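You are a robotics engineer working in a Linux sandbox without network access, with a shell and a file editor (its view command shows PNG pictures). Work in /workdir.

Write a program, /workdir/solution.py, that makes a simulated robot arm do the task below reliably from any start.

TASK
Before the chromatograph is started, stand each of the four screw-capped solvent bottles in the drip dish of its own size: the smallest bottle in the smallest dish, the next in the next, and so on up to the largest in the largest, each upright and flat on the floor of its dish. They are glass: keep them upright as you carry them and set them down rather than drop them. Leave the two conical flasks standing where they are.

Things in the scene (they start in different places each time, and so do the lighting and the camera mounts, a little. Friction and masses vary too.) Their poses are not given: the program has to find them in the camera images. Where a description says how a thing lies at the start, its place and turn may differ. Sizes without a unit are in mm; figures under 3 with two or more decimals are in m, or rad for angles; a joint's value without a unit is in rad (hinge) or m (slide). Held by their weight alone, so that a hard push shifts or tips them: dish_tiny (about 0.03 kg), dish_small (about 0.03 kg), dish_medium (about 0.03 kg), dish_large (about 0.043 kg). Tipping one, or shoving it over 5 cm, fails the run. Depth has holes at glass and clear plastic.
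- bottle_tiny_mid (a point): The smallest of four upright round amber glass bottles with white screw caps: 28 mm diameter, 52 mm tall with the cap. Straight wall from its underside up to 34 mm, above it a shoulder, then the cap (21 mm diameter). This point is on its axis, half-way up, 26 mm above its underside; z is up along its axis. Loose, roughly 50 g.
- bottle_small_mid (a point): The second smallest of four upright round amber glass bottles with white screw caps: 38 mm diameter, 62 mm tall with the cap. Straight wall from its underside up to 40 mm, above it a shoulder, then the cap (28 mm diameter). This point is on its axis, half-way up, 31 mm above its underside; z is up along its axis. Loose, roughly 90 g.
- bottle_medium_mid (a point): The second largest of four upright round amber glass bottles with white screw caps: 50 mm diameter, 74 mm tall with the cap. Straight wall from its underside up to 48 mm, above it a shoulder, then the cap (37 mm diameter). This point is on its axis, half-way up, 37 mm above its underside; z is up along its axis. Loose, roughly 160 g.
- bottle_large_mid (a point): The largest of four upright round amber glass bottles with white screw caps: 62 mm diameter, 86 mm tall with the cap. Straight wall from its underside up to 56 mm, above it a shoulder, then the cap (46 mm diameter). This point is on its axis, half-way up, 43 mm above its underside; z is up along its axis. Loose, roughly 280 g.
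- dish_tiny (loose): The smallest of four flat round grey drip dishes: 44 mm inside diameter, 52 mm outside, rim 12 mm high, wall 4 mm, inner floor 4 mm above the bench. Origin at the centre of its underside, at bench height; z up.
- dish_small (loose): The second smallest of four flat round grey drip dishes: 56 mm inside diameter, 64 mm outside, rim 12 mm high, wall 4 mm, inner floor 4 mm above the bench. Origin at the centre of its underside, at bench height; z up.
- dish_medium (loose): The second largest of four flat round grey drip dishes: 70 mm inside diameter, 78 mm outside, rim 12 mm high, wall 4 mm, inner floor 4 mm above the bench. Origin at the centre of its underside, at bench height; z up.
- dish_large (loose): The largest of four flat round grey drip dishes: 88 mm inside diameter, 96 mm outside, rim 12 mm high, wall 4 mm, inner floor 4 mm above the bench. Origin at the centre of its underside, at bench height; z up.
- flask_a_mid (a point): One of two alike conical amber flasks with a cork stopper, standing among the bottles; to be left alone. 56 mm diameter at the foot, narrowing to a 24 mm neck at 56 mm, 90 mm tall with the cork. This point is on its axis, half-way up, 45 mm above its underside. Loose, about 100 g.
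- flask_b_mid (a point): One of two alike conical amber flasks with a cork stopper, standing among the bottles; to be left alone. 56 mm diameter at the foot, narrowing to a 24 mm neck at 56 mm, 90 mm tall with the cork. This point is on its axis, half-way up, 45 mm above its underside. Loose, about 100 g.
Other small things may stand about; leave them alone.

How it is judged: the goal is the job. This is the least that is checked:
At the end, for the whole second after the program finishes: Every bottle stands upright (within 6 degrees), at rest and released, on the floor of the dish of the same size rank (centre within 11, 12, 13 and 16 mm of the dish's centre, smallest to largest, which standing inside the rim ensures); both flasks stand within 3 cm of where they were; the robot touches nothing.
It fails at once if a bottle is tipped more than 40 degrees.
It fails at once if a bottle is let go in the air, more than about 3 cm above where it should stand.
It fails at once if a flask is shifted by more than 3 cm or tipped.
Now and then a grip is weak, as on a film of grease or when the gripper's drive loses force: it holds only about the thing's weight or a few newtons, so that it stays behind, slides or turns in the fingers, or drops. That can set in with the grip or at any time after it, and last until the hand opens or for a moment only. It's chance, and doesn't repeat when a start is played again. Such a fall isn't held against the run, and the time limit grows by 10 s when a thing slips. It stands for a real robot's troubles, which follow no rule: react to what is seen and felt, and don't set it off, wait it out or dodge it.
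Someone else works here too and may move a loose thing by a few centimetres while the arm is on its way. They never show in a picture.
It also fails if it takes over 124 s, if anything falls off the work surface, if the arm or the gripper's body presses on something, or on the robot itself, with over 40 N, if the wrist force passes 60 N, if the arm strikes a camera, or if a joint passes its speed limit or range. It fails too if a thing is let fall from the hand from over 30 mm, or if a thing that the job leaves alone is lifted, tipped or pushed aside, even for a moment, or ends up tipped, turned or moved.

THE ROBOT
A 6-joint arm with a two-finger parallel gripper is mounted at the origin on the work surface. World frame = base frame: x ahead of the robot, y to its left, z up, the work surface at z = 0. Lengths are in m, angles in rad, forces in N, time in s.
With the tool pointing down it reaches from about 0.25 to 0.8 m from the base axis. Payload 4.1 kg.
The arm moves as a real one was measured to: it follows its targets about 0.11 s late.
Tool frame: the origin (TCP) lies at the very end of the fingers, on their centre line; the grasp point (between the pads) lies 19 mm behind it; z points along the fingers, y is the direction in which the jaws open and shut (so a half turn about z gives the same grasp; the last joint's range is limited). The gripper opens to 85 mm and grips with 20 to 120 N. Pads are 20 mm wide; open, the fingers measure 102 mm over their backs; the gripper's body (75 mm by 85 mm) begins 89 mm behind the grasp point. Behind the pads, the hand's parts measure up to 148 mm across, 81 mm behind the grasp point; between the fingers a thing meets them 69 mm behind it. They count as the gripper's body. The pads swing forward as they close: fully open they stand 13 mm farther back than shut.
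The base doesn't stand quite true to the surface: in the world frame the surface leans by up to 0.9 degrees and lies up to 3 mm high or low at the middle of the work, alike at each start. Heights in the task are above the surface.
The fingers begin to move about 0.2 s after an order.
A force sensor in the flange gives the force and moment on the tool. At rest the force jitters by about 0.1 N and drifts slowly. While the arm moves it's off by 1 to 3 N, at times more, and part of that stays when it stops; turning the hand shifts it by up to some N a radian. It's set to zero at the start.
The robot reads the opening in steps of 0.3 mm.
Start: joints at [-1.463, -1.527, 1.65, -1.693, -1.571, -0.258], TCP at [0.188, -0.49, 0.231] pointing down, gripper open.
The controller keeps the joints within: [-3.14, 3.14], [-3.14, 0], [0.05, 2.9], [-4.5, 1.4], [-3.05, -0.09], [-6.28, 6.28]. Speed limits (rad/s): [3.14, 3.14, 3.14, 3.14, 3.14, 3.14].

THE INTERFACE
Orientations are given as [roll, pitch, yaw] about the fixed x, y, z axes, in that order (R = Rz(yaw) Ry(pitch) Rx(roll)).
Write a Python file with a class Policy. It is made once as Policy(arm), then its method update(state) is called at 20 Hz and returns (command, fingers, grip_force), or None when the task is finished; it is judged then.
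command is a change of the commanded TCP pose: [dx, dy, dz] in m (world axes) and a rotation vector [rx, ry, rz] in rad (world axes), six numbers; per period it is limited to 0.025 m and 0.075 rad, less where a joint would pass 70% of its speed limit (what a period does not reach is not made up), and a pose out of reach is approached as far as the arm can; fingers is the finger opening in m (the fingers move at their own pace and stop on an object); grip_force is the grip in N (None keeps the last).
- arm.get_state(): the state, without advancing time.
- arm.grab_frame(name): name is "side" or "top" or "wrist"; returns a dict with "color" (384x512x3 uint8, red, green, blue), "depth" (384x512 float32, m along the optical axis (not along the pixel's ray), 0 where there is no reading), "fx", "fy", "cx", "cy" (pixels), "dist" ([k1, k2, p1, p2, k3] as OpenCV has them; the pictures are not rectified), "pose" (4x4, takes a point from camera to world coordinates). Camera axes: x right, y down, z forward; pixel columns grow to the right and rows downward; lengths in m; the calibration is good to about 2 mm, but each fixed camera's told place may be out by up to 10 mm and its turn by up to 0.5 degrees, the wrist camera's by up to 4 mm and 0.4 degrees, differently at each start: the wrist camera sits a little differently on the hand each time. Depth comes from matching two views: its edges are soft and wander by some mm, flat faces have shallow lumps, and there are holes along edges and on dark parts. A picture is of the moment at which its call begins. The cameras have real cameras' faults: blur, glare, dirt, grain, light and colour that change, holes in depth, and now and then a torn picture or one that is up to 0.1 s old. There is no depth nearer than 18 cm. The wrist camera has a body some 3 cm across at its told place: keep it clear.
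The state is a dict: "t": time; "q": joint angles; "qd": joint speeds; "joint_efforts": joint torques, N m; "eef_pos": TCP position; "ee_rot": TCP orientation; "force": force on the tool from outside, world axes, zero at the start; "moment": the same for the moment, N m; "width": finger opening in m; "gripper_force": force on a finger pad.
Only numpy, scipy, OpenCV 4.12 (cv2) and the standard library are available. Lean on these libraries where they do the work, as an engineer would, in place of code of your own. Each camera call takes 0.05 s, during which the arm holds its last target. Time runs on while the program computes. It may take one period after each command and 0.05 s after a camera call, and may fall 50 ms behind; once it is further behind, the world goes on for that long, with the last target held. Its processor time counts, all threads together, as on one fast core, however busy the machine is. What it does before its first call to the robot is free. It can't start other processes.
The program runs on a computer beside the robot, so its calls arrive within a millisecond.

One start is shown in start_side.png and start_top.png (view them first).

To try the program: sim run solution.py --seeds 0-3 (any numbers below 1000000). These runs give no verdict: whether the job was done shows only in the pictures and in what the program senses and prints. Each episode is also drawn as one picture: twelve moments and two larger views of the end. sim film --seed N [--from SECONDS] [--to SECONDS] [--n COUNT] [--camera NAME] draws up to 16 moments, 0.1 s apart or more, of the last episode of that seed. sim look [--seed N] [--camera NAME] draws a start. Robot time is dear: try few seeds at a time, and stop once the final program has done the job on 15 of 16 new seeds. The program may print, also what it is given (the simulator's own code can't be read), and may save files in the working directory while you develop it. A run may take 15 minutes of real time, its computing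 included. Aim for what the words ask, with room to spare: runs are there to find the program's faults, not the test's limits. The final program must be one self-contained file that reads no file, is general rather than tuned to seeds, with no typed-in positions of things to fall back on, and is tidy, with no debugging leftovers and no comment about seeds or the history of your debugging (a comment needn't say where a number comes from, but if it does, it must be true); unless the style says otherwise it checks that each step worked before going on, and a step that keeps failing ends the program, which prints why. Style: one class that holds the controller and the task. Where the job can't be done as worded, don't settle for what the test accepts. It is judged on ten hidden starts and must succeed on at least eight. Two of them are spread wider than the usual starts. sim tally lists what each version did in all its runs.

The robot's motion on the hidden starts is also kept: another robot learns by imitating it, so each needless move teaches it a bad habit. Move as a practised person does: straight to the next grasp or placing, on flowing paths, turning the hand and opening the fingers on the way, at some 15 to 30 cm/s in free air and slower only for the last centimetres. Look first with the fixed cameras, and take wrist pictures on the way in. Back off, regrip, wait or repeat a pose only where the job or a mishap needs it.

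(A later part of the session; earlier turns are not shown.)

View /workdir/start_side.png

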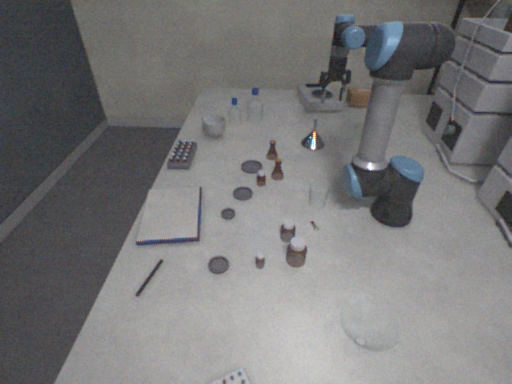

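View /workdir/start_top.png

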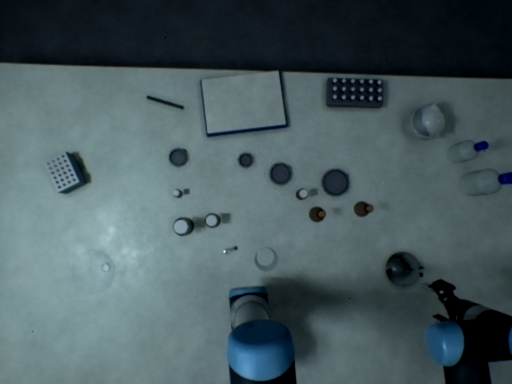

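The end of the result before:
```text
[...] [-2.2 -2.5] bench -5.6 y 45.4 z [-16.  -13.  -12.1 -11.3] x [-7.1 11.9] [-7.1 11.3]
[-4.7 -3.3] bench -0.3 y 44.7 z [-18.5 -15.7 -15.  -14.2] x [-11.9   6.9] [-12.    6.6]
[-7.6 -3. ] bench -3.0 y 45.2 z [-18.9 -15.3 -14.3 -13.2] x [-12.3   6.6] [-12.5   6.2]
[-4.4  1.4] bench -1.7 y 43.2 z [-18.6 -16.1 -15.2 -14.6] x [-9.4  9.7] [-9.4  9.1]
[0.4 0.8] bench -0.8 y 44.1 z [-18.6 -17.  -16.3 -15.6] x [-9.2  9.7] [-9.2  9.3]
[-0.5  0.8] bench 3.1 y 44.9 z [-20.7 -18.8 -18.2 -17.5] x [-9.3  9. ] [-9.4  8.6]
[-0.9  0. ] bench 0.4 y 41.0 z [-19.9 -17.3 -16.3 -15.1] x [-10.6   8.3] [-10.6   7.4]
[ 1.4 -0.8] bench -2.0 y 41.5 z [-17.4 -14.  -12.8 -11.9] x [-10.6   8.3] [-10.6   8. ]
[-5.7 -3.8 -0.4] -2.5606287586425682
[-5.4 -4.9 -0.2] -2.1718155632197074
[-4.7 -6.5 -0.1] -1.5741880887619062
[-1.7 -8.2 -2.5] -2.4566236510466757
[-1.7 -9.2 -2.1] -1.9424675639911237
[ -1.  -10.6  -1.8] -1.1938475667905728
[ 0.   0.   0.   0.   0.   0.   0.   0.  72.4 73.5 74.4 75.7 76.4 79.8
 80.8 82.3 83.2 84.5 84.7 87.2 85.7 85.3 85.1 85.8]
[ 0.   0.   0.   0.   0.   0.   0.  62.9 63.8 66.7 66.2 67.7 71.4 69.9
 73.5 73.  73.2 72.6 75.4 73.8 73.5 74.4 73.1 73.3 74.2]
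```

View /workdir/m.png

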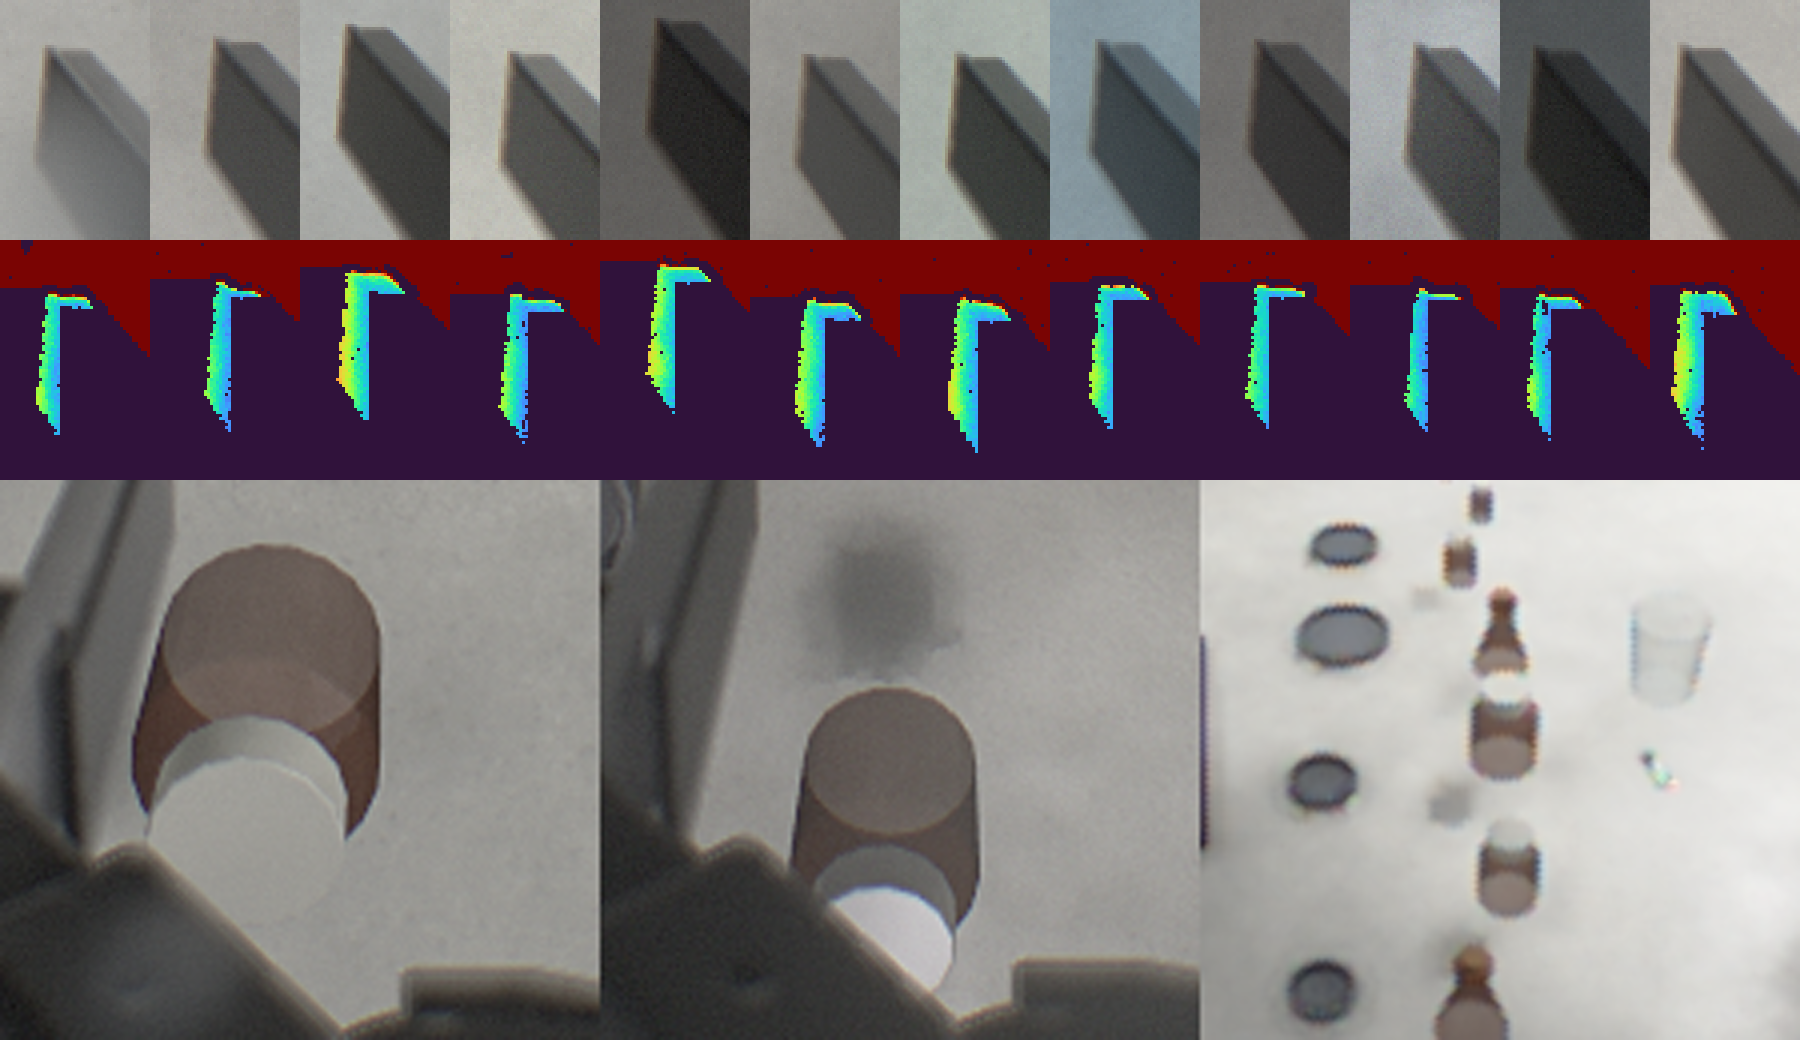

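```bash
cd /workdir; cat > solution.py <<'E'
"""Stand four solvent bottles in the drip dishes of their own size.

The fixed cameras give the layout, the wrist camera refines it on the way in.
Each bottle is taken by its cap, carried low and set down by touch.
"""
from collections import deque
from itertools import permutations, product
from types import SimpleNamespace

import cv2
import numpy as np
from scipy.optimize import least_squares, linear_sum_assignment
from scipy.spatial import ConvexHull
from scipy.spatial.distance import cdist
from scipy.spatial.transform import Rotation

cv2.setNumThreads(1)
norm = np.linalg.norm


class Policy:
    # name, bottle radius, bottle height, cap radius, inner radius of the dish
    SIZES = (("tiny", 0.014, 0.052, 0.0105, 0.022), ("small", 0.019, 0.062, 0.014, 0.028),
             ("medium", 0.025, 0.074, 0.0185, 0.035), ("large", 0.031, 0.086, 0.023, 0.044))
    FLASK = (0.028, 0.090, 0.011)       # foot radius, height, cork radius
    RIM, WALL, FLOOR = 0.012, 0.004, 0.004
    CAP_SHARE = 0.16                    # part of a bottle's height that the pads cover
    REACH = (0.25, 0.80)
    PAD_SEEN = (0.0, 0.0432, -0.015)    # where a truly mounted wrist camera sees the open +y pad

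    FULL_OPEN, JAW_SPARE, GRIP = 0.085, 0.032, 30.0
    CARRY, OVERHEAD, SIDE_GAP, HOVER = 0.025, 0.022, 0.022, 0.055
    FREE_SPEED, CARRY_SPEED, TOUCH_SPEED, TURN_SPEED, ACCEL = 0.28, 0.22, 0.008, 0.9, 0.4
    PERIOD, SUBSTEP, SMOOTHING = 0.05, 0.025, 12
    TOUCH_FORCE, KNOCK_FORCE = 2.0, 14.0
    TRIES = 4

    def __init__(self, arm):
        self.arm = arm
        self.bottles = [self.thing(f"{n} bottle", r, h, cap) for n, r, h, cap, _ in self.SIZES]
        self.dishes = [self.thing(f"{n} dish", r + self.WALL, self.RIM, r + self.WALL / 2)
                       for n, *_, r in self.SIZES]
        self.vessels = self.bottles + [self.thing(f"flask {n}", *self.FLASK) for n in "ab"]
        self.things = self.vessels + self.dishes
        self.clutter = self.strays = np.empty((0, 4))   # rows of x, y, radius, height
        self.rays = {}
        self.wrist_error = np.zeros(3)                  # in tool axes
        self.top_shift = np.zeros(2)                    # from the top camera's xy to the wrist's
        self.last_look = -1.0

        self.state = arm.get_state()
        self.target = np.append(self.state["eef_pos"], self.state["ee_rot"][2])   # x, y, z, yaw
        self.guide = deque([self.target] * self.SMOOTHING, self.SMOOTHING)
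        self.owed = 0                                   # substeps lost to taking pictures
        self.opening = self.FULL_OPEN
        self.task = self.run()

    @staticmethod
    def thing(name, radius, height, mark):
        """A round thing. `mark` is the radius of what depth shows of it (cap, cork or rim),
        `pos` the centre of its underside and `rise` that point's height over the bench."""
        return SimpleNamespace(name=name, radius=radius, height=height, mark=mark, pos=np.zeros(3),
                               rise=0.0, lean=np.zeros(2), top_xy=None, sighting=None, seen=-np.inf)

    def update(self, state):
        """Run the task for one period. It leads a guide point; the hand follows the guide's
        moving average, which rounds all corners, starts and stops."""
        self.state = state
        try:
            next(self.task)
        except StopIteration:
            return None
        except RuntimeError as error:
            print(f"Stopped: {error}")
            return None
        step = np.mean(self.guide, axis=0) - self.target
        step /= max(1.0, norm(step[:3]) / 0.024, abs(step[3]) / 0.072)
        self.target = self.target + step
        return [*step[:3], 0.0, 0.0, step[3]], self.opening, self.GRIP

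    # ------------------------------------------------------------------ task

    def run(self):
        self.calibrate_wrist()
        self.first_look()
        jobs = self.best_order()
        tries = dict.fromkeys((bottle.name for bottle in self.bottles), 0)
        todo = jobs
        while todo:
            bottle, dish = todo[0]
            trouble = "it does not stay on the floor of its dish"
            while trouble:
                tries[bottle.name] += 1
                if tries[bottle.name] > self.TRIES:
                    raise RuntimeError(f"gave up on the {bottle.name}: {trouble}")
                trouble = (yield from self.pick(bottle)) or (yield from self.place(bottle, dish))
                if trouble:
                    print(f"{bottle.name}: {trouble}")
            if all(self.seated(*job) for job in jobs):
                yield from self.withdraw(0.07)
            todo = [job for job in jobs if not self.seated(*job)]
        print("All four bottles stand in their dishes.")

    def seated(self, bottle, dish):
        play = dish.radius - self.WALL - bottle.radius
        return norm((bottle.pos - dish.pos)[:2]) < play + 0.001 and not self.leaning(bottle)

    def leaning(self, bottle):
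        return norm(bottle.lean) > 0.1 and bottle.rise > self.FLOOR + 0.001

    def best_order(self):
        """The bottle and dish pairs, in the order with the least empty travel."""
        def empty_travel(jobs):
            starts = [self.target] + [dish.pos for _, dish in jobs]
            return sum(norm(start[:2] - bottle.pos[:2]) for start, (bottle, _) in zip(starts, jobs))
        return list(min(permutations(zip(self.bottles, self.dishes)), key=empty_travel))

    def pick(self, bottle):
        """Grip the bottle's cap. Returns what went wrong, or None."""
        cap = 2 * bottle.mark
        pad_retreat = 0.013 * (cap / self.FULL_OPEN) ** 2.5
        trouble = yield from self.travel(bottle, (1 - self.CAP_SHARE) * bottle.height - pad_retreat)
        if trouble:
            yield from self.search(bottle)
            return trouble
        self.opening = 0.0
        yield
        self.look_for_strays()
        yield from self.wait(lambda: self.state["gripper_force"] > 0.6 * self.GRIP
                             or self.state["width"] < cap - 0.004, 1.5)
        if abs(self.state["width"] - cap) > 0.004:
            trouble = "the fingers did not close on the cap"
        elif self.state["gripper_force"] < 0.5 * self.GRIP:
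            trouble = "the grip is weak"
        if trouble:
            yield from self.release(bottle)
        return trouble

    def place(self, bottle, dish):
        """Carry the gripped bottle to its dish and let go. Returns what went wrong, or None."""
        hang = self.target[2] - bottle.pos[2]
        for _ in range(self.TRIES):
            trouble = yield from self.travel(dish, hang + self.FLOOR + 0.002, bottle, hang)
            trouble = trouble or (yield from self.touch_down(bottle))
            if not trouble or not self.holds(bottle):
                break
            print(f"{bottle.name}: {trouble}")
            yield from self.search(dish)
        else:
            raise RuntimeError(f"cannot set the {bottle.name} down: {trouble}")
        if not trouble:
            bottle.pos = self.state["eef_pos"] - np.array([0.0, 0.0, hang])
        bottle.lean, bottle.top_xy, bottle.sighting = np.zeros(2), None, None
        yield from self.release(bottle)
        return trouble

    def holds(self, bottle):
        return self.state["width"] > 2 * bottle.mark - 0.004

    def touch_down(self, bottle):
        """Sink until the dish takes the load."""
        lowest = self.guide[-1][2] - 0.008
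        forces = deque([self.state["force"][2]], 8)
        while self.state["eef_pos"][2] > lowest + 0.001:
            if not self.holds(bottle):
                return "it slipped out of the fingers"
            near = self.state["eef_pos"][2] < lowest + 0.010
            if self.state["force"][2] - min(forces) > (self.TOUCH_FORCE if near else 3 * self.TOUCH_FORCE):
                self.halt()
                return None
            forces.append(self.state["force"][2])
            for _ in self.substeps():
                self.guide.append(self.guide[-1] - [0, 0, self.TOUCH_SPEED * self.SUBSTEP, 0])
            yield
        return "the dish's floor was not felt"

    def release(self, bottle):
        self.opening = 2 * bottle.mark + self.JAW_SPARE
        yield from self.wait(lambda: self.state["width"] > 2 * bottle.mark + 0.005, 2.0)
        if self.state["width"] < 2 * bottle.mark + 0.005:
            raise RuntimeError("the fingers do not open")

    def search(self, thing):
        """Back off until the wrist camera, or failing that a fixed one, shows the thing."""
        for back in (0.04, 0.03):
            since = self.state["t"]
            yield from self.withdraw(0.09, back)
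            if thing.seen > since:
                return
        for camera in ("top", "side"):
            found = self.survey(self.view(camera, 3), [self.bottles, self.dishes][thing in self.dishes])
            if thing.name in found:
                thing.pos[:2] = found[thing.name]
                return
        raise RuntimeError(f"the {thing.name} is nowhere to be seen standing")

    # ---------------------------------------------------------------- motion

    def substeps(self):
        """The guide's steps for this period; time spent on a picture is made up little by little."""
        extra = min(self.owed, 1)
        self.owed -= extra
        return range(round(self.PERIOD / self.SUBSTEP) + extra)

    def wait(self, done, timeout):
        """Rest the guide until done() or the timeout."""
        end = self.state["t"] + timeout
        while not done() and self.state["t"] < end:
            self.guide.extend([self.guide[-1]] * len(self.substeps()))
            yield

    def halt(self):
        self.guide.extend([np.append(self.state["eef_pos"], self.target[3])] * self.SMOOTHING)

    def withdraw(self, up, back=0.0):
        """Rise, then draw back so that the wrist camera comes over the spot, looking all the way."""
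        start = self.guide[-1]
        behind = -back * np.array([np.cos(start[3]), np.sin(start[3])])
        share = 0.0
        while share < 1.8:
            self.look()
            for _ in self.substeps():
                share += 0.16 * self.SUBSTEP / (up + back)
                part = min(share, 1.0)
                self.guide.append(start + [*(behind * part ** 4), up * part, 0.0])
            yield

    def travel(self, goal, level, load=None, hang=0.0):
        """Bring the TCP to `level` over the goal's underside, following what the wrist camera
        shows. A load hangs `hang` below the TCP. Returns what went wrong, or None."""
        gate = (self.RIM + hang + 0.010 if load else goal.height + 0.012) - level
        begun, start_z = self.state["t"], self.target[2]
        forces = deque([self.state["force"]], 12)
        planned, waited = None, 0.0
        while True:
            near = norm(self.state["eef_pos"][:2] - goal.pos[:2]) < 0.16
            if near or (not load and 0.25 < self.state["t"] - begun < 0.7):
                self.look()
            layout = np.array([thing.pos for thing in self.things if thing is not load])
            if planned is None or norm(layout - planned, axis=1).max() > 0.016:
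                planned, aim, done = layout, goal.pos.copy(), 0.0
                along, path, speed = self.plan(goal, level, load, hang)

            if load and not self.holds(load):
                return "it slipped out of the fingers"
            if load and self.state["gripper_force"] > 0.5:
                load.pos[:2] = self.state["eef_pos"][:2]
            if self.state["t"] - begun > 0.5 and \
                    norm(self.state["force"] - np.median(forces, axis=0)) > self.KNOCK_FORCE:
                self.halt()
                return "the hand met something"
            forces.append(self.state["force"])
            if not load and (abs(self.target[2] - start_z) > 0.02 or self.state["t"] - begun > 0.4):
                self.opening = 2 * goal.mark + self.JAW_SPARE

            # The last centimetres are entered only on a fresh sight of the goal.
            end = along[-1]
            if done <= end - gate and self.state["t"] - goal.seen > 0.4:
                end -= gate
            if done >= end:
                waited += self.PERIOD
                if waited > 0.7:
                    return f"the {goal.name} is not where it was"
            for _ in self.substeps():
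                done = min(end, done + np.interp(done, along, speed) * self.SUBSTEP)
                *pose, progress = (np.interp(done, along, column) for column in path.T)
                self.guide.append(pose + progress * np.append(goal.pos - aim, 0.0))
            yield
            if done >= along[-1]:
                return None

    def plan(self, goal, level, load, hang):
        """A path up, across and down to the goal: distances along it, rows of
        (x, y, z, yaw, share of the way across), and speeds."""
        start = self.guide[-1]
        bottle = load or goal
        obstacles = np.vstack([[[*t.pos[:2], t.radius, t.height + t.rise]
                                for t in self.vessels if t is not load], self.clutter, self.strays])
        if load:
            xy, floor = self.route(start[:2], goal.pos[:2], obstacles, load.mark + 0.02, self.CARRY)
        else:
            xy, floor = self.route(start[:2], goal.pos[:2], obstacles, 0.055, 0.09 + self.OVERHEAD)
        floor += goal.pos[2] + hang
        if load:
            floor[0] = max(floor[0], load.pos[2] + hang + self.CARRY)
        elif norm(start[:2] - goal.pos[:2]) < 0.005:
            floor[:] = goal.pos[2] + goal.height + self.OVERHEAD
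        else:
            floor[-1] = max(floor[-1], goal.pos[2] + goal.height + self.HOVER)
        floor[0] = max(floor[0], start[2] + 1e-4)

        # The heights follow a string pulled taut over the floor.
        share = np.linspace(0, 1, len(xy))
        outline = np.vstack([np.c_[share, floor], [[0, -1], [1, -1]]])
        corners = sorted(i for i in ConvexHull(outline).vertices if i < len(xy))
        z = np.interp(share, share[corners], floor[corners])

        yaw = self.choose_yaw(goal.pos[:2], obstacles[obstacles[:, 3] > level - 0.01], bottle)
        path = np.vstack([[*start, 0], np.c_[xy, z, start[3] + (yaw - start[3]) * share, share],
                          [*goal.pos[:2], goal.pos[2] + level, yaw, 1]])
        top_speed = self.CARRY_SPEED if load else self.FREE_SPEED
        legs = np.diff(path, axis=0)
        along = np.append(0, np.cumsum(np.maximum(norm(legs[:, :3], axis=1),
                                                  abs(legs[:, 3]) * top_speed / self.TURN_SPEED)))
        even = np.linspace(0, along[-1], 200)
        path = np.column_stack([np.interp(even, along, column) for column in path.T])
        entry = max(0.06 if load else 0.12, norm((start - self.guide[-2])[:3]) / self.SUBSTEP)
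        arrival, braking = (0.02, self.ACCEL / 2) if load else (0.06, self.ACCEL)
        speed = np.sqrt(np.minimum(entry ** 2 + 2 * self.ACCEL * even,
                                   arrival ** 2 + 2 * braking * even[::-1]))
        return even, path, np.minimum(speed, top_speed)

    def route(self, start, end, obstacles, radius, lowest):
        """The cheapest of a fan of gentle curves for a disc of this radius, going round things or
        over them. Returns its points and the least height over the bench at each."""
        u = np.linspace(0, 1, 40)[:, None]
        line = start + (end - start) * u
        obstacles = obstacles[cdist(obstacles[:, :2], line).min(axis=1) < 0.22]
        length = norm(end - start)
        across = np.array([start[1] - end[1], end[0] - start[0]]) / max(length, 0.25)
        dishes = np.array([[*dish.pos[:2], dish.radius] for dish in self.dishes])
        routes = []
        for a, b in product((0, -0.03, 0.03, -0.07, 0.07, -0.12, 0.12, -0.18, 0.18), repeat=2):
            xy = line + 3 * u * (1 - u) * (a * (1 - u) + b * u) * across
            gap = cdist(xy, obstacles[:, :2]) - obstacles[:, 2] - radius
            # Things close to either end are passed at the distance that they have there.
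            wanted = np.clip(gap[[0, -1]].min(axis=0) - 0.002, -0.008, self.SIDE_GAP)
            floor = np.max((gap < wanted) * (obstacles[:, 3] + self.OVERHEAD), axis=1, initial=lowest)
            over_dish = (cdist(xy, dishes[:, :2]) < dishes[:, 2] + 0.02).any(axis=1)
            cost = norm(np.diff(xy, axis=0), axis=1).sum() + 2.0 * floor.max()
            if lowest <= self.CARRY:
                cost += 0.3 * length * over_dish.mean()
            routes.append((cost, xy, floor))
        return min(routes, key=lambda route: route[0])[1:]

    def choose_yaw(self, xy, obstacles, bottle):
        """The hand's turn at xy: open jaws clear of the neighbours, the camera facing outward,
        and little turning of the last joint."""
        x, y, _, yaw = self.guide[-1]
        twists = np.radians(np.arange(-90, 91, 5))
        yaws = np.arctan2(xy[1], xy[0]) + twists
        cost = twists ** 2 + (twists - (yaw - np.arctan2(y, x))) ** 2
        obstacles = obstacles[norm(obstacles[:, :2] - xy, axis=1) > 0.02]
        jaw = (bottle.mark + self.JAW_SPARE / 2 + 0.012) * np.c_[-np.sin(yaws), np.cos(yaws)]
        for finger in (xy + jaw, xy - jaw):
            gap = np.min(cdist(finger, obstacles[:, :2]) - obstacles[:, 2], axis=1, initial=1.0)
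            cost += (np.maximum(0.034 - gap, 0) / 0.007) ** 2
        return yaws[cost.argmin()]

    # ------------------------------------------------------ seeing: any camera

    def view(self, camera, count=1):
        """Pictures from one camera, merged, with each pixel's world point and height over the bench."""
        frames = [self.arm.grab_frame(camera) for _ in range(count)]
        frame = frames[-1]
        matrix = np.array([[frame["fx"], 0, frame["cx"]], [0, frame["fy"], frame["cy"]], [0, 0, 1]])
        dist, pose, depth = np.asarray(frame["dist"]), np.asarray(frame["pose"]), frame["depth"]
        if count > 1:
            stack = np.sort([f["depth"] for f in frames], axis=0)
            middle = count - 1 - (stack > 0).sum(axis=0) // 2
            depth = np.take_along_axis(stack, middle[None], axis=0)[0]
        if camera not in self.rays:
            pixels = np.dstack(np.indices(depth.shape, np.float32)[::-1])
            flat = cv2.undistortPoints(pixels.reshape(-1, 1, 2), matrix, dist).reshape(pixels.shape)
            self.rays[camera] = np.dstack([flat, np.ones_like(depth)])
        origin = pose[:3, 3]
        if camera == "wrist":
            origin = origin - Rotation.from_euler("xyz", self.state["ee_rot"]).apply(self.wrist_error)
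        points = cv2.transform(self.rays[camera] * cv2.merge([depth] * 3), np.c_[pose[:3, :3], origin])

        sample = points[::8, ::8][depth[::8, ::8] > 0].astype(float)
        sample = sample[(abs(sample[:, 2]) < 0.04) & (norm(sample[:, :2], axis=1) < 0.9)]
        plane = np.array([0, 0, np.median(sample[:, 2]) if len(sample) else 0.0])
        rows = np.c_[sample[:, :2], np.ones(len(sample))]
        for band in (0.005, 0.002, 0.002) if camera == "wrist" else (0.015, 0.008, 0.006):
            flat = abs(rows @ plane - sample[:, 2]) < band
            plane = np.linalg.lstsq(rows[flat], sample[flat, 2], rcond=None)[0]
        height = cv2.transform(points, np.array([[-plane[0], -plane[1], 1, -plane[2]]]))
        height[depth < 0.205] = -1.0    # holes, and the hand with what it holds
        return SimpleNamespace(colors=[f["color"] for f in frames], depth=depth, points=points,
                               height=height, plane=plane, origin=origin, pose=pose,
                               matrix=matrix, dist=dist)

    @staticmethod
    def at_height(view, points, height):
        """The xy at which the rays through these points are `height` over the bench."""
        normal = np.append(-view.plane[:2], 1.0)
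        rays = points - view.origin
        scale = (height + view.plane[2] - view.origin @ normal) / (rays @ normal)
        return view.origin[:2] + rays[:, :2] * scale[:, None]

    @staticmethod
    def to_pixels(view, xy, height):
        points = np.c_[xy, xy @ view.plane[:2] + view.plane[2] + height]
        local = (points - view.origin) @ view.pose[:3, :3]
        return cv2.projectPoints(local, np.zeros(3), np.zeros(3), view.matrix, view.dist)[0][:, 0]

    @staticmethod
    def tops(view, band, least):
        """For each patch as high as a cap or a cork: its height, and the pixels of its top face."""
        raised = ((view.height > 0.038) & (view.height < 0.108)).astype(np.uint8)
        _, labels, stats, _ = cv2.connectedComponentsWithStats(raised)
        for label in np.flatnonzero(stats[1:, 4] >= least) + 1:
            x, y, w, h, _ = stats[label]
            rows, columns = np.nonzero(labels[y:y + h, x:x + w] == label)
            heights = view.height[rows + y, columns + x]
            face = abs(heights - np.percentile(heights, 65)) < band
            if face.sum() >= least:
                yield np.median(heights[face]), (rows[face] + y, columns[face] + x)

    # --------------------------------------------------- seeing: fixed cameras

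    def first_look(self):
        for count in (3, 5, 7):
            view = self.view("top", count)
            found = self.survey(view, self.things)
            missing = [thing.name for thing in self.things if thing.name not in found]
            if not missing:
                break
        else:
            raise RuntimeError("cannot find the " + ", ".join(missing))
        for thing in self.things:
            thing.pos[:2] = thing.top_xy = found[thing.name]
        self.clutter = self.find_clutter(view, self.view("side"))

    def survey(self, view, wanted):
        """The xy, by name, of those wanted things that a fixed camera shows."""
        spots, misfit = self.find_caps(view)
        found = {self.vessels[j].name: spots[i] for i, j in zip(*linear_sum_assignment(misfit))
                 if misfit[i, j] < 1}
        found.update(self.find_dishes(view, list(found.values())))
        return {thing.name: found[thing.name] for thing in wanted if thing.name in found}

    def find_caps(self, view):
        """Raised patches with glass round them: their xy, and their misfit (0 to 1) to each vessel."""
        spots, misfit = [], []
        for height, pixels in self.tops(view, 0.009, 6):
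            xy = self.at_height(view, view.points[pixels], height)
            centre = xy.mean(axis=0)
            radius = np.sqrt(2 * xy.var(axis=0).sum())
            around = tuple(slice(max(p.min() - 3, 0), p.max() + 4) for p in pixels)
            if self.REACH[0] < norm(centre) < self.REACH[1] and (view.depth[around] == 0).mean() > 0.04:
                spots.append(centre)
                misfit.append([((height - v.height) / 0.016) ** 2 + ((radius - v.mark) / 0.007) ** 2
                               for v in self.vessels])
        return np.reshape(spots, (-1, 2)), np.minimum(misfit, 1).reshape(-1, len(self.vessels))

    def find_dishes(self, view, taken):
        """Dishes are low discs, darker than the bench all round their edge."""
        cell, coarse, shape = 0.0025, 8, (40, 80)
        corner = np.array([0.0, -self.REACH[1]])
        grid = corner + (np.indices(shape).reshape(2, -1).T + 0.5) * cell * coarse
        lookup = self.to_pixels(view, grid, 0.7 * self.RIM).reshape(*shape, 2).astype(np.float32)
        lookup = cv2.resize(lookup, None, fx=coarse, fy=coarse)
        grey = np.mean([cv2.cvtColor(c, cv2.COLOR_RGB2GRAY) for c in view.colors], axis=0, dtype=np.float32)
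        shade = cv2.GaussianBlur(cv2.remap(np.log(grey + 8), lookup, None, cv2.INTER_LINEAR), (0, 0), 0.7)
        tall = cv2.remap((view.height > 0.022).astype(np.float32), lookup, None, cv2.INTER_NEAREST)
        cells = np.argwhere((cv2.blur(shade, (61, 61)) - cv2.blur(shade, (11, 11)) > 0.08)
                            & (cv2.blur(tall, (15, 15)) < 0.3)).astype(np.float32)
        xy = corner + (cells + 0.5) * cell
        free = (norm(xy, axis=1) > self.REACH[0]) & (norm(xy, axis=1) < self.REACH[1])
        free &= np.min(cdist(xy, np.reshape(taken, (-1, 2))), axis=1, initial=1.0) > 0.03
        cells, xy = cells[free][:32000], xy[free][:32000]
        if not len(xy):
            return {}
        angles = np.linspace(0, 2 * np.pi, 20, endpoint=False, dtype=np.float32)

        def ring(radius):
            return cv2.remap(shade, cells[:, 1:] + radius / cell * np.cos(angles),
                             cells[:, :1] + radius / cell * np.sin(angles), cv2.INTER_LINEAR)
        scores = np.array([np.sort(ring(d.radius + 0.004) - ring(d.radius - 0.004), axis=1)[:, 2:12].mean(axis=1)
                           for d in self.dishes])
        found = {}
        while scores.max() > 0.12:
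            size, spot = np.unravel_index(scores.argmax(), scores.shape)
            found[self.dishes[size].name] = xy[spot]
            scores[size] = 0
            scores[:, norm(xy - xy[spot], axis=1) < self.dishes[size].radius + 0.02] = 0
        return found

    def find_clutter(self, top, side):
        """All else that stands about, as small posts: solid things from depth, and clear ones from
        where both cameras have holes."""
        kernel = np.ones((3, 3), np.uint8)

        def cleaned(mask):
            return cv2.morphologyEx(mask.astype(np.uint8), cv2.MORPH_OPEN, kernel) > 0
        solid = cleaned((top.height > 0.016) & (top.height < 0.18))
        posts = [np.c_[top.points[solid][:, :2], top.height[solid]]]
        rays = self.rays["top"][::3, ::3][cleaned(top.depth == 0)[::3, ::3]]
        side_holes = cleaned(side.depth == 0).astype(np.uint8)
        for height in np.arange(0.02, 0.18, 0.02) if len(rays) else ():
            xy = self.at_height(top, top.origin + rays @ top.pose[:3, :3].T, height)
            lookup = self.to_pixels(side, xy, height)[None].astype(np.float32)
            xy = xy[cv2.remap(side_holes, lookup, None, cv2.INTER_NEAREST)[0] > 0]
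            posts.append(np.c_[xy, np.full(len(xy), height + 0.015)])
        posts = np.vstack(posts)
        posts = posts[norm(posts[:, :2], axis=1) < self.REACH[1] + 0.1]
        gaps = cdist(posts[:, :2], [t.pos[:2] for t in self.things]) - [t.radius for t in self.things]
        posts = posts[gaps.min(axis=1) > 0.012 + 0.3 * posts[:, 2]]
        posts = posts[np.argsort(-posts[:, 2])]
        _, tallest = np.unique(np.round(posts[:, :2] / 0.015) @ [1000, 1], return_index=True)
        return np.insert(posts[tallest], 2, 0.01, axis=1)

    def look_for_strays(self):
        """Note vessels that stand where none is expected, so that the carry keeps clear of them."""
        spots, misfit = self.find_caps(self.view("top"))
        spots = spots[misfit.min(axis=1) < 0.4] + self.top_shift
        spots = spots[cdist(spots, [v.pos[:2] for v in self.vessels]).min(axis=1) > 0.015]
        spots = spots[norm(spots - self.target[:2], axis=1) > 0.05]
        self.strays = np.c_[spots, np.tile(self.FLASK[:2], (len(spots), 1))]

    # ---------------------------------------------------- seeing: wrist camera

    def calibrate_wrist(self):
        """Find the wrist camera's mounting error from where it sees an open finger pad."""
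        for _ in range(self.TRIES):
            view = self.view("wrist")
            close = view.points[(view.depth > 0) & (view.depth < 0.22)] - self.state["eef_pos"]
            local = Rotation.from_euler("xyz", self.state["ee_rot"]).inv().apply(close)
            pad = local[(abs(local - self.PAD_SEEN) < (0.02, 0.012, 0.016)).all(axis=1)]
            if len(pad) > 80:
                face = pad[abs(pad[:, 1] - np.median(pad[:, 1])) < 0.001]
                seen = (np.percentile(pad[:, 0], [3, 97]).mean(), np.median(pad[:, 1]),
                        np.percentile(face[:, 2], 90))
                self.wrist_error = np.clip(np.subtract(seen, self.PAD_SEEN), -0.005, 0.005)
                return
        print("The finger pad is not in view: using the wrist camera's told place.")

    def look(self):
        """Take a wrist picture, if one is due, and update all that it shows."""
        if self.state["t"] - self.last_look < 2.5 * self.PERIOD:
            return
        self.last_look = self.state["t"]
        self.owed = round(self.PERIOD / self.SUBSTEP)
        view = self.view("wrist")
        for thing, xy, rise, lean in [*self.sight_caps(view), *self.sight_rims(view)]:
            # Pictures may be stale or torn, so a sighting counts only if the one before agrees.
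            before = thing.sighting
            thing.sighting = np.array([*xy, view.plane @ [*xy, 1] + rise, rise, *lean])
            if before is not None and norm((thing.sighting - before)[:3]) < 0.004:
                mean = (thing.sighting + before) / 2
                thing.pos, thing.rise, thing.lean, thing.seen = mean[:3], mean[3], mean[4:], self.state["t"]

        # What only the top camera has seen shares that camera's error.
        sighted = [t for t in self.things if t.top_xy is not None and np.isfinite(t.seen)
                   and norm(t.pos[:2] - t.top_xy) < 0.022]
        if sighted:
            self.top_shift = np.median([t.pos[:2] - t.top_xy for t in sighted], axis=0)
            bench = np.median([t.pos[2] - t.rise for t in sighted])
            for thing in self.things:
                if not np.isfinite(thing.seen):
                    thing.pos = np.append(thing.top_xy + self.top_shift, bench)

    @staticmethod
    def fit_circle(xy, centre, radius):
        """Refine a circle on the points near it. Returns centre, radius and the share of it covered."""
        for band in (0.004, 0.003):
            near = xy[abs(norm(xy - centre, axis=1) - radius) < band]
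            if len(near) < 12:
                return centre, radius, 0.0
            near = near[::1 + len(near) // 200]
            fit = least_squares(lambda c: norm(near - c[:2], axis=1) - c[2], [*centre, radius], method="lm")
            centre, radius = fit.x[:2], fit.x[2]
        sectors = np.floor(np.degrees(np.arctan2(*(near - centre).T)) / 15)
        return centre, radius, len(np.unique(sectors)) / 24

    def sight_caps(self, view):
        for height, pixels in self.tops(view, 0.006, 150):
            points = view.points[pixels].astype(float)
            face = np.zeros(view.depth.shape, np.uint8)
            face[pixels] = 1
            contour = max(cv2.findContours(face, cv2.RETR_EXTERNAL, cv2.CHAIN_APPROX_NONE)[0], key=len)[:, 0]
            edge = view.points[contour[:, 1], contour[:, 0], :2]
            centre, radius = cv2.minEnclosingCircle(edge)
            centre, radius, covered = self.fit_circle(edge.astype(float), np.array(centre), radius)
            inner = norm(points[:, :2] - centre, axis=1) < 0.8 * radius
            if covered < 0.5 or inner.sum() < 50:
                continue
            rows = np.c_[points[inner, :2] - centre, np.ones(inner.sum())]
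            *lean, height = np.linalg.lstsq(rows, view.height[pixels][inner], rcond=None)[0]
            for vessel in sorted(self.vessels, key=lambda v: norm(v.pos[:2] - centre)):
                distance = norm(vessel.pos[:2] - centre)
                alike = abs(radius - vessel.mark) < 0.003 and -0.005 < height - vessel.height < 0.013
                if alike and distance < (0.2 if vessel in self.bottles else 0.07):
                    yield vessel, centre, height - vessel.height, lean
                if alike or distance < 0.02:
                    break

    def sight_rims(self, view):
        cell, half = 0.002, 60
        rims = view.points[(view.height > 0.008) & (view.height < 0.016)][:, :2].astype(float)
        owners = abs(cdist(rims, [d.pos[:2] for d in self.dishes]) - [d.mark for d in self.dishes]) < 0.005
        for index, dish in enumerate(self.dishes):
            xy = rims[~np.delete(owners, index, axis=1).any(axis=1)]
            xy = xy[norm(xy - dish.pos[:2], axis=1) < dish.mark + 0.07]
            if len(xy) < 100:
                continue
            marks = np.zeros((2 * half + 1,) * 2, np.float32)
            marks[tuple(np.round((xy - dish.pos[:2]) / cell).astype(int).T + half)] = 1
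            ring = abs(np.hypot(*np.mgrid[-25:26, -25:26]) * cell - dish.mark) < cell
            votes = cv2.filter2D(marks, -1, ring.astype(np.float32), borderType=cv2.BORDER_CONSTANT)
            peak = dish.pos[:2] + (np.array(np.unravel_index(votes.argmax(), votes.shape)) - half) * cell
            centre, radius, covered = self.fit_circle(xy, peak, dish.mark)
            if covered > 0.4 and abs(radius - dish.mark) < 0.0025:
                yield dish, centre, 0.0, (0.0, 0.0)
E
cat > off.py <<'E'
import pickle,glob,time,sys,numpy as np
from solution import *
np.set_printoptions(precision=1,suppress=True,linewidth=200)
class Arm:
    def __init__(s,d): s.d=d; s.i=0; s.force=None
    def get_state(s): return s.d[0]['st']
    def grab_frame(s,n):
        if s.force: return s.force
        c=[f for f in s.d[:5] if f['name']==n]; s.i+=1; return c[s.i%len(c)]
ims=[]
for p in sorted(glob.glob('data/[ps]*.pkl')):
    d=pickle.load(open(p,'rb')); a=Arm(d); P=Policy(a); t=time.time()
    P.calibrate_wrist(); P.first_look(); print(p,P.wrist_error*1000,len(P.clutter),'%.3f'%(time.time()-t))
    v=P.view('top'); sp,mf=P.find_caps(v); print('  ',np.sort(mf.min(1))*100)
    im=d[0]['color'][...,::-1].copy()
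    for c in P.clutter: cv2.circle(im,tuple(P.to_pixels(v,c[None,:2],0)[0].astype(int).tolist()),1,(0,int(255-c[3]*1400),255),-1)
    for th in P.things:
        u=tuple(P.to_pixels(v,th.pos[None,:2],th.height)[0].round().astype(int).tolist()); cv2.circle(im,u,1,(0,0,255),-1); cv2.putText(im,th.name[0]+th.name.split()[1][0],(u[0]+6,u[1]-6),0,.35,(0,200,0))
    for b,ds in P.best_order():
        P.guide.extend([np.array([*b.pos[:2],b.height*.84,np.arctan2(b.pos[1],b.pos[0])])]*12); t=time.time()
        _,path,_=P.plan(ds,b.height*.84+.006,b,b.height*.84); dt=time.time()-t
        cv2.polylines(im,[P.to_pixels(v,path[:,:2],0).astype(np.int32)],False,(255,0,0) if path[:,2].max()<b.height*.84+.03 else (255,0,255)); b.old=b.pos; b.pos=ds.pos.copy()
    for b in P.bottles: b.pos=b.old
    ims.append(im)
    for f in d[5:8]:
        a.force=f; t=time.time(); v=P.view('wrist'); S=[*P.sight_caps(v),*P.sight_rims(v)]; print('  w %.3f plan %.3f'%(time.time()-t,dt))
        for th,xy,r,l in S: print('     ',th.name,(xy-th.pos[:2])*1000,'%.1f'%(r*1000),np.array(l)*100)
cv2.imwrite('m.png',np.vstack([np.hstack(ims[i:i+3]) for i in range(0,12,3)]))
E
OMP_NUM_THREADS=1 python3 off.py
```

View /workdir/m.png

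```text
data/p0.pkl [-1.3 -0.5 -0.7] 541 0.133
   [  3.3   4.9   5.9   6.7  10.1  43.3 100. ]
  w 0.013 plan 0.006
      tiny bottle [-0.9  4.4] 0.1 [4.5 1. ]
      small bottle [0.7 3.7] 0.1 [1.6 1.9]
      medium dish [-1.1  4.1] 0.0 [0. 0.]
  w 0.010 plan 0.006
      small bottle [0.5 3.6] -0.0 [-0.2 -1.8]
      large dish [-0.8  4.9] 0.0 [0. 0.]
  w 0.013 plan 0.006
      small bottle [1.  5.5] -0.0 [-0.5  0.7]
      flask b [0.3 4.5] -0.1 [1.2 1.7]
      large bottle [1.6 6.4] 0.1 [ 0.5 -0.7]
      small dish [-1.8  5.3] 0.0 [0. 0.]
      large dish [-0.3  5.3] 0.0 [0. 0.]
data/p1.pkl [ 0.4  2.2 -1.3] 518 0.118
   [  1.6   4.1   6.1   6.3   7.3  16.  100. ]
  w 0.008 plan 0.005
      large bottle [-10.4  -9.3] -0.1 [1.3 0. ]
      large dish [-12.6  -6.1] 0.0 [0. 0.]
  w 0.013 plan 0.005
      large bottle [-10.1  -9.4] -0.0 [ 0.4 -0.7]
      small dish [-13.5  -2.7] 0.0 [0. 0.]
  w 0.013 plan 0.005
      large bottle [-9.5 -8.8] -0.1 [-0.7 -0.2]
      flask a [-10.8  -7.7] 0.2 [0.7 0.8]
      medium bottle [-10.6  -7.9] -0.2 [-3.3 -0.9]
      small dish [-13.3  -2.3] 0.0 [0. 0.]
data/s08305.pkl [0.8 1.  3.7] 535 0.110
   [  6.3   7.7   7.9   8.    8.5  10.1 100. ]
data/s08432.pkl [-1.4  1.7 -1.2] 540 0.116
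   [  1.6   2.    5.    5.7   6.2   9.4 100. ]
data/s13310.pkl [2.4 2.2 2.9] 567 0.115
   [  3.3   6.    7.9   8.   12.   13.4 100. ]
data/s22091.pkl [-2.5  1.5  0. ] 434 0.112
   [  0.2   2.2   2.7   4.5   9.5  15.1 100. ]
data/s51813.pkl [-2.9  2.   0.7] 566 0.109
   [ 1.6  3.1  7.   7.1  9.  17.1]
data/s55859.pkl [ 0.2 -0.  -0.2] 537 0.116
   [  1.3   2.9   5.4   8.1  11.9  26.4 100. ]
data/s58295.pkl [ 0.2  0.9 -1.3] 544 0.115
   [ 2.7  5.7  6.3  7.6  8.2 12.5]
data/s64249.pkl [-0.1  1.7 -3.2] 513 0.113
   [ 3.   3.7  5.6  5.9  8.8 14.2]
data/s74607.pkl [-1.2 -2.2 -1.3] 577 0.111
   [ 2.5  6.3  7.3 11.  14.7 17.8]
data/s75879.pkl [-1.2 -1.7  2.2] 560 0.115
   [  4.6   5.    5.5   6.6  11.5  15.   33.  100. ]
```

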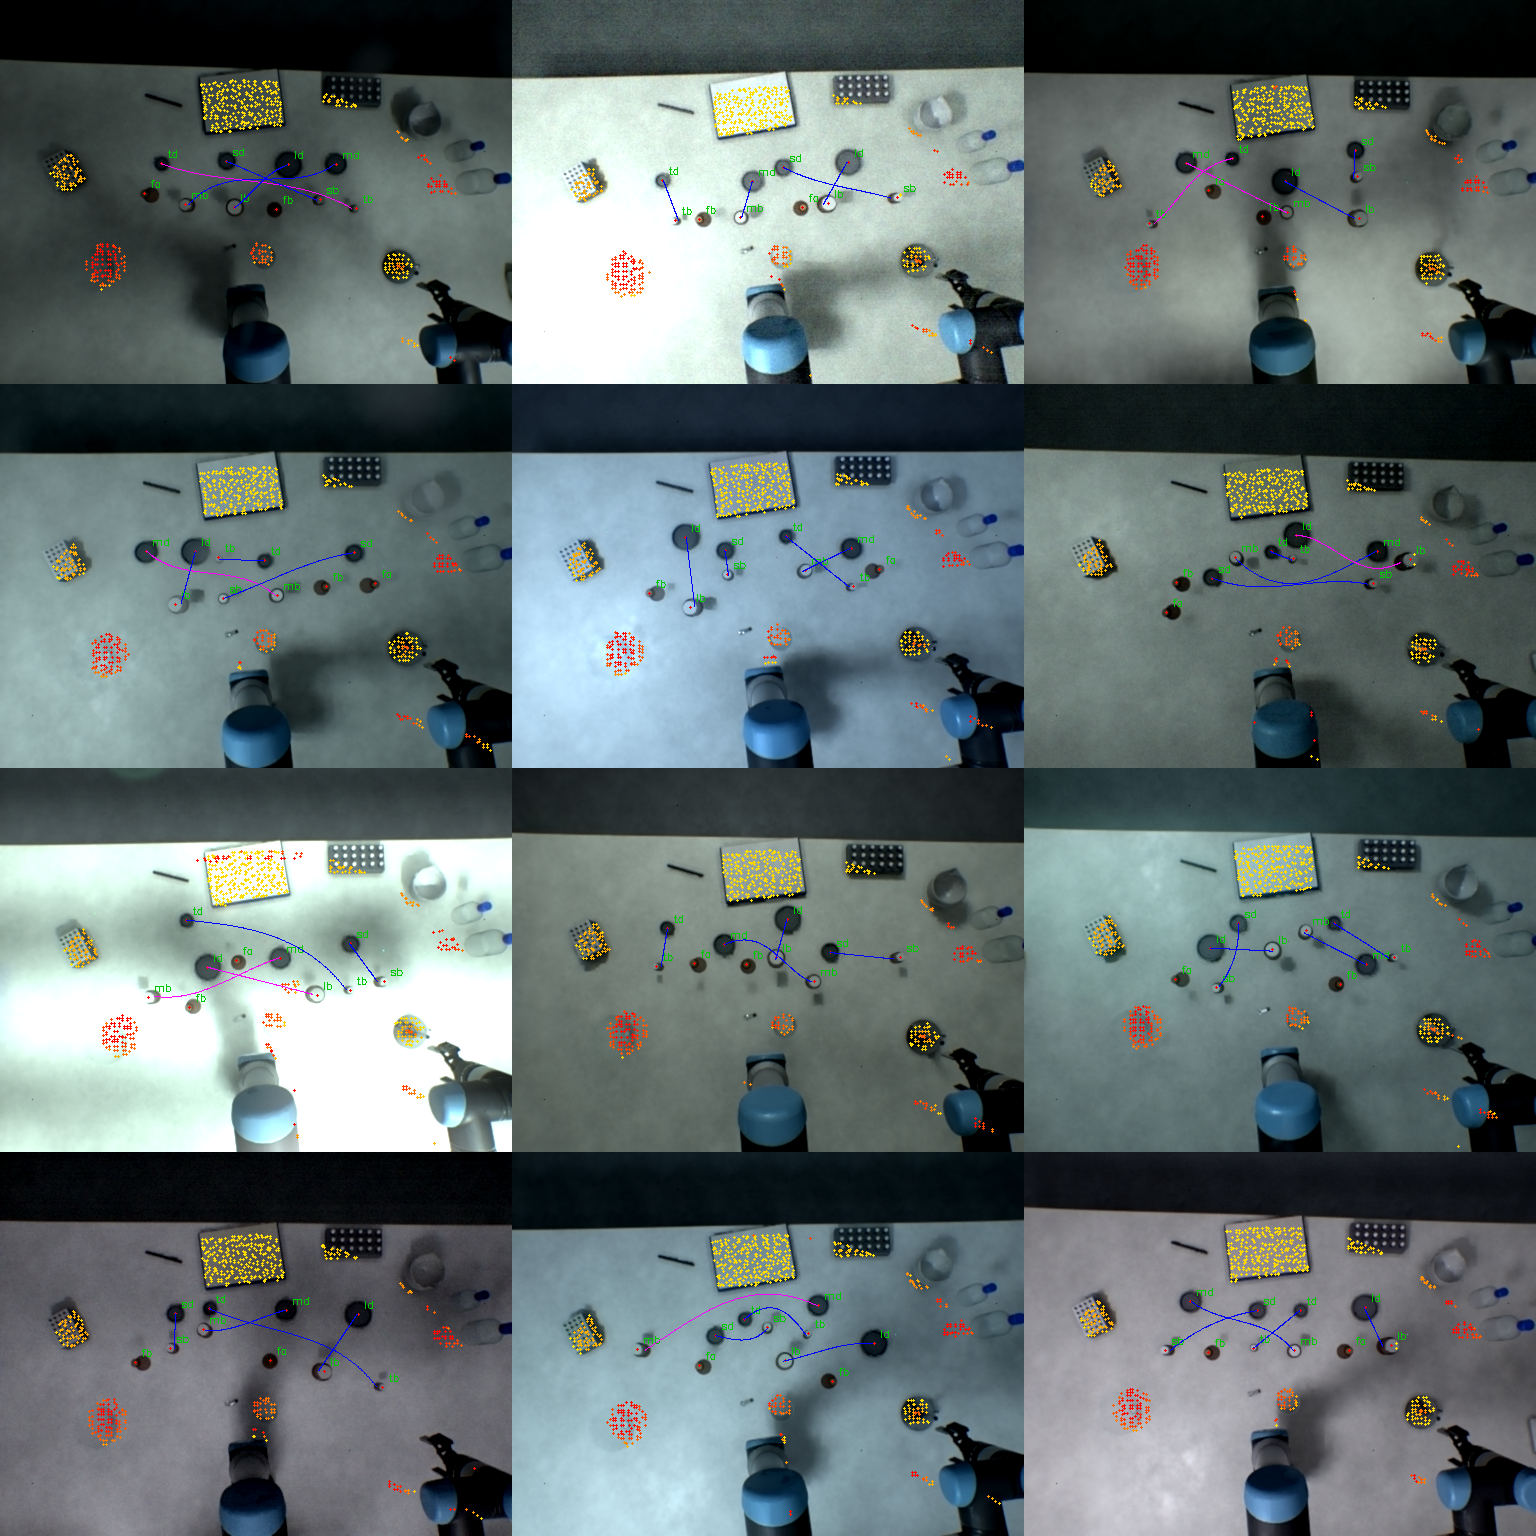

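```bash
cd /workdir; python3 - <<'E'
s=open('solution.py').read()
old=s[s.index("        gaps = cdist(posts[:, :2]"):s.index("        posts = posts[np.argsort(-posts")]
new='''        for thing, share in product(self.things, (0, 0.5, 1)):
            points = np.c_[posts[:, :2], posts @ [*top.plane[:2], 1] + top.plane[2]]
            xy = self.at_height(top, points, share * thing.height)
            posts = posts[norm(xy - thing.pos[:2], axis=1) > thing.radius + 0.012]
'''
open('solution.py','w').write(s.replace(old,new))
E
cat > wrap.txt <<'E'

import pickle, time, os
Base=Policy
class Tap:
    def __init__(s,arm): s.arm=arm; s.frames=[]; s.P=None
    def get_state(s): return s.arm.get_state()
    def grab_frame(s,n):
        f=s.arm.grab_frame(n); s.frames.append(dict(f,name=n,st=s.P.state)); return f
class Policy(Base):
    def __init__(s,arm):
        s.tap=Tap(arm); s.tap.P=s; s.log=[]; s.ph=None; super().__init__(s.tap)
    def update(s,st):
        t=time.process_time(); r=super().update(st); t=time.process_time()-t
        g=s.task; ph=[]
        while g is not None and g.gi_frame is not None: ph.append(g.gi_code.co_name); g=g.gi_yieldfrom
        s.log.append(dict(st,ph='/'.join(ph[1:]),target=s.target.copy(),opening=s.opening,cpu=t,things=[(*x.pos,x.rise,x.seen) for x in s.things]))
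        if r is None:
            n='runs/r%03d.pkl'%len(os.listdir('runs'))
            print(n,'cam',(s.wrist_error*1000).round(1),'| off/rise',[(round(norm((b.pos-d.pos)[:2])*1000,1).item(),round(float(b.rise)*1000,1)) for b,d in zip(s.bottles,s.dishes)])
            pickle.dump((s.log,s.tap.frames),open(n,'wb'))
        return r
E
mkdir -p runs; cat > go.sh <<'E'
cat solution.py wrap.txt > dbg.py; sim run dbg.py --seeds $1
E
cat > lg.py <<'E'
import pickle,sys,numpy as np
np.set_printoptions(precision=1,suppress=True,linewidth=200,floatmode='fixed')
L,F=pickle.load(open('runs/r%03d.pkl'%int(sys.argv[1]),'rb'));a,b=map(float,sys.argv[2:4])
for p,l in zip(L,L[1:]):
    if a<=l['t']<=b: print('%.2f'%l['t'],l['ph'],l['eef_pos']*1000,'tz %.1f'%(l['target'][2]*1000),'yaw %.2f'%l['ee_rot'][2],'v %.0f'%(np.linalg.norm(l['eef_pos']-p['eef_pos'])/(l['t']-p['t'])*1000),l['force'],'w %.1f/%.0f g %.1f'%(l['width']*1000,l['opening']*1000,l['gripper_force']))
E
sh go.sh 0; python3 lg.py 0 0 10; df -h . | tail -1
```

```text
seed 0: stopped at 21.25 s: the program stopped with an error, or used up its computing time (21.25 s)
  peaks (forces smoothed over 0.04 s; joint_speed as a share of its limit): {'wrist_N': 19.2, 'joint_speed': 0.32}
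  printed:
    Traceback (most recent call last):
      File "/workdir/dbg.py", line 628, in update
        pickle.dump((s.log,s.tap.frames),open(n,'wb'))
        ~~~~~~~~~~~^^^^^^^^^^^^^^^^^^^^^^^^^^^^^^^^^^^
    OSError: [Errno 27] File too large
    All four bottles stand in their dishes.
    runs/r000.pkl cam [-1.5  1.7 -1.7] | off/rise [(1.5, 3.8), (0.4, 3.8), (1.1, 3.7), (1.3, 3.7)]
seed 0 drawn, picture: /workdir/pics/film_13_0.png
1 run
/dev/vda        252G  2.1G   80G   3% /
Traceback (most recent call last):
  File "/workdir/lg.py", line 3, in <module>
    L,F=pickle.load(open('runs/r%03d.pkl'%int(sys.argv[1]),'rb'));a,b=map(float,sys.argv[2:4])
        ~~~~~~~~~~~^^^^^^^^^^^^^^^^^^^^^^^^^^^^^^^^^^^^^^^^^^^^^^
_pickle.UnpicklingError: pickle data was truncated
```

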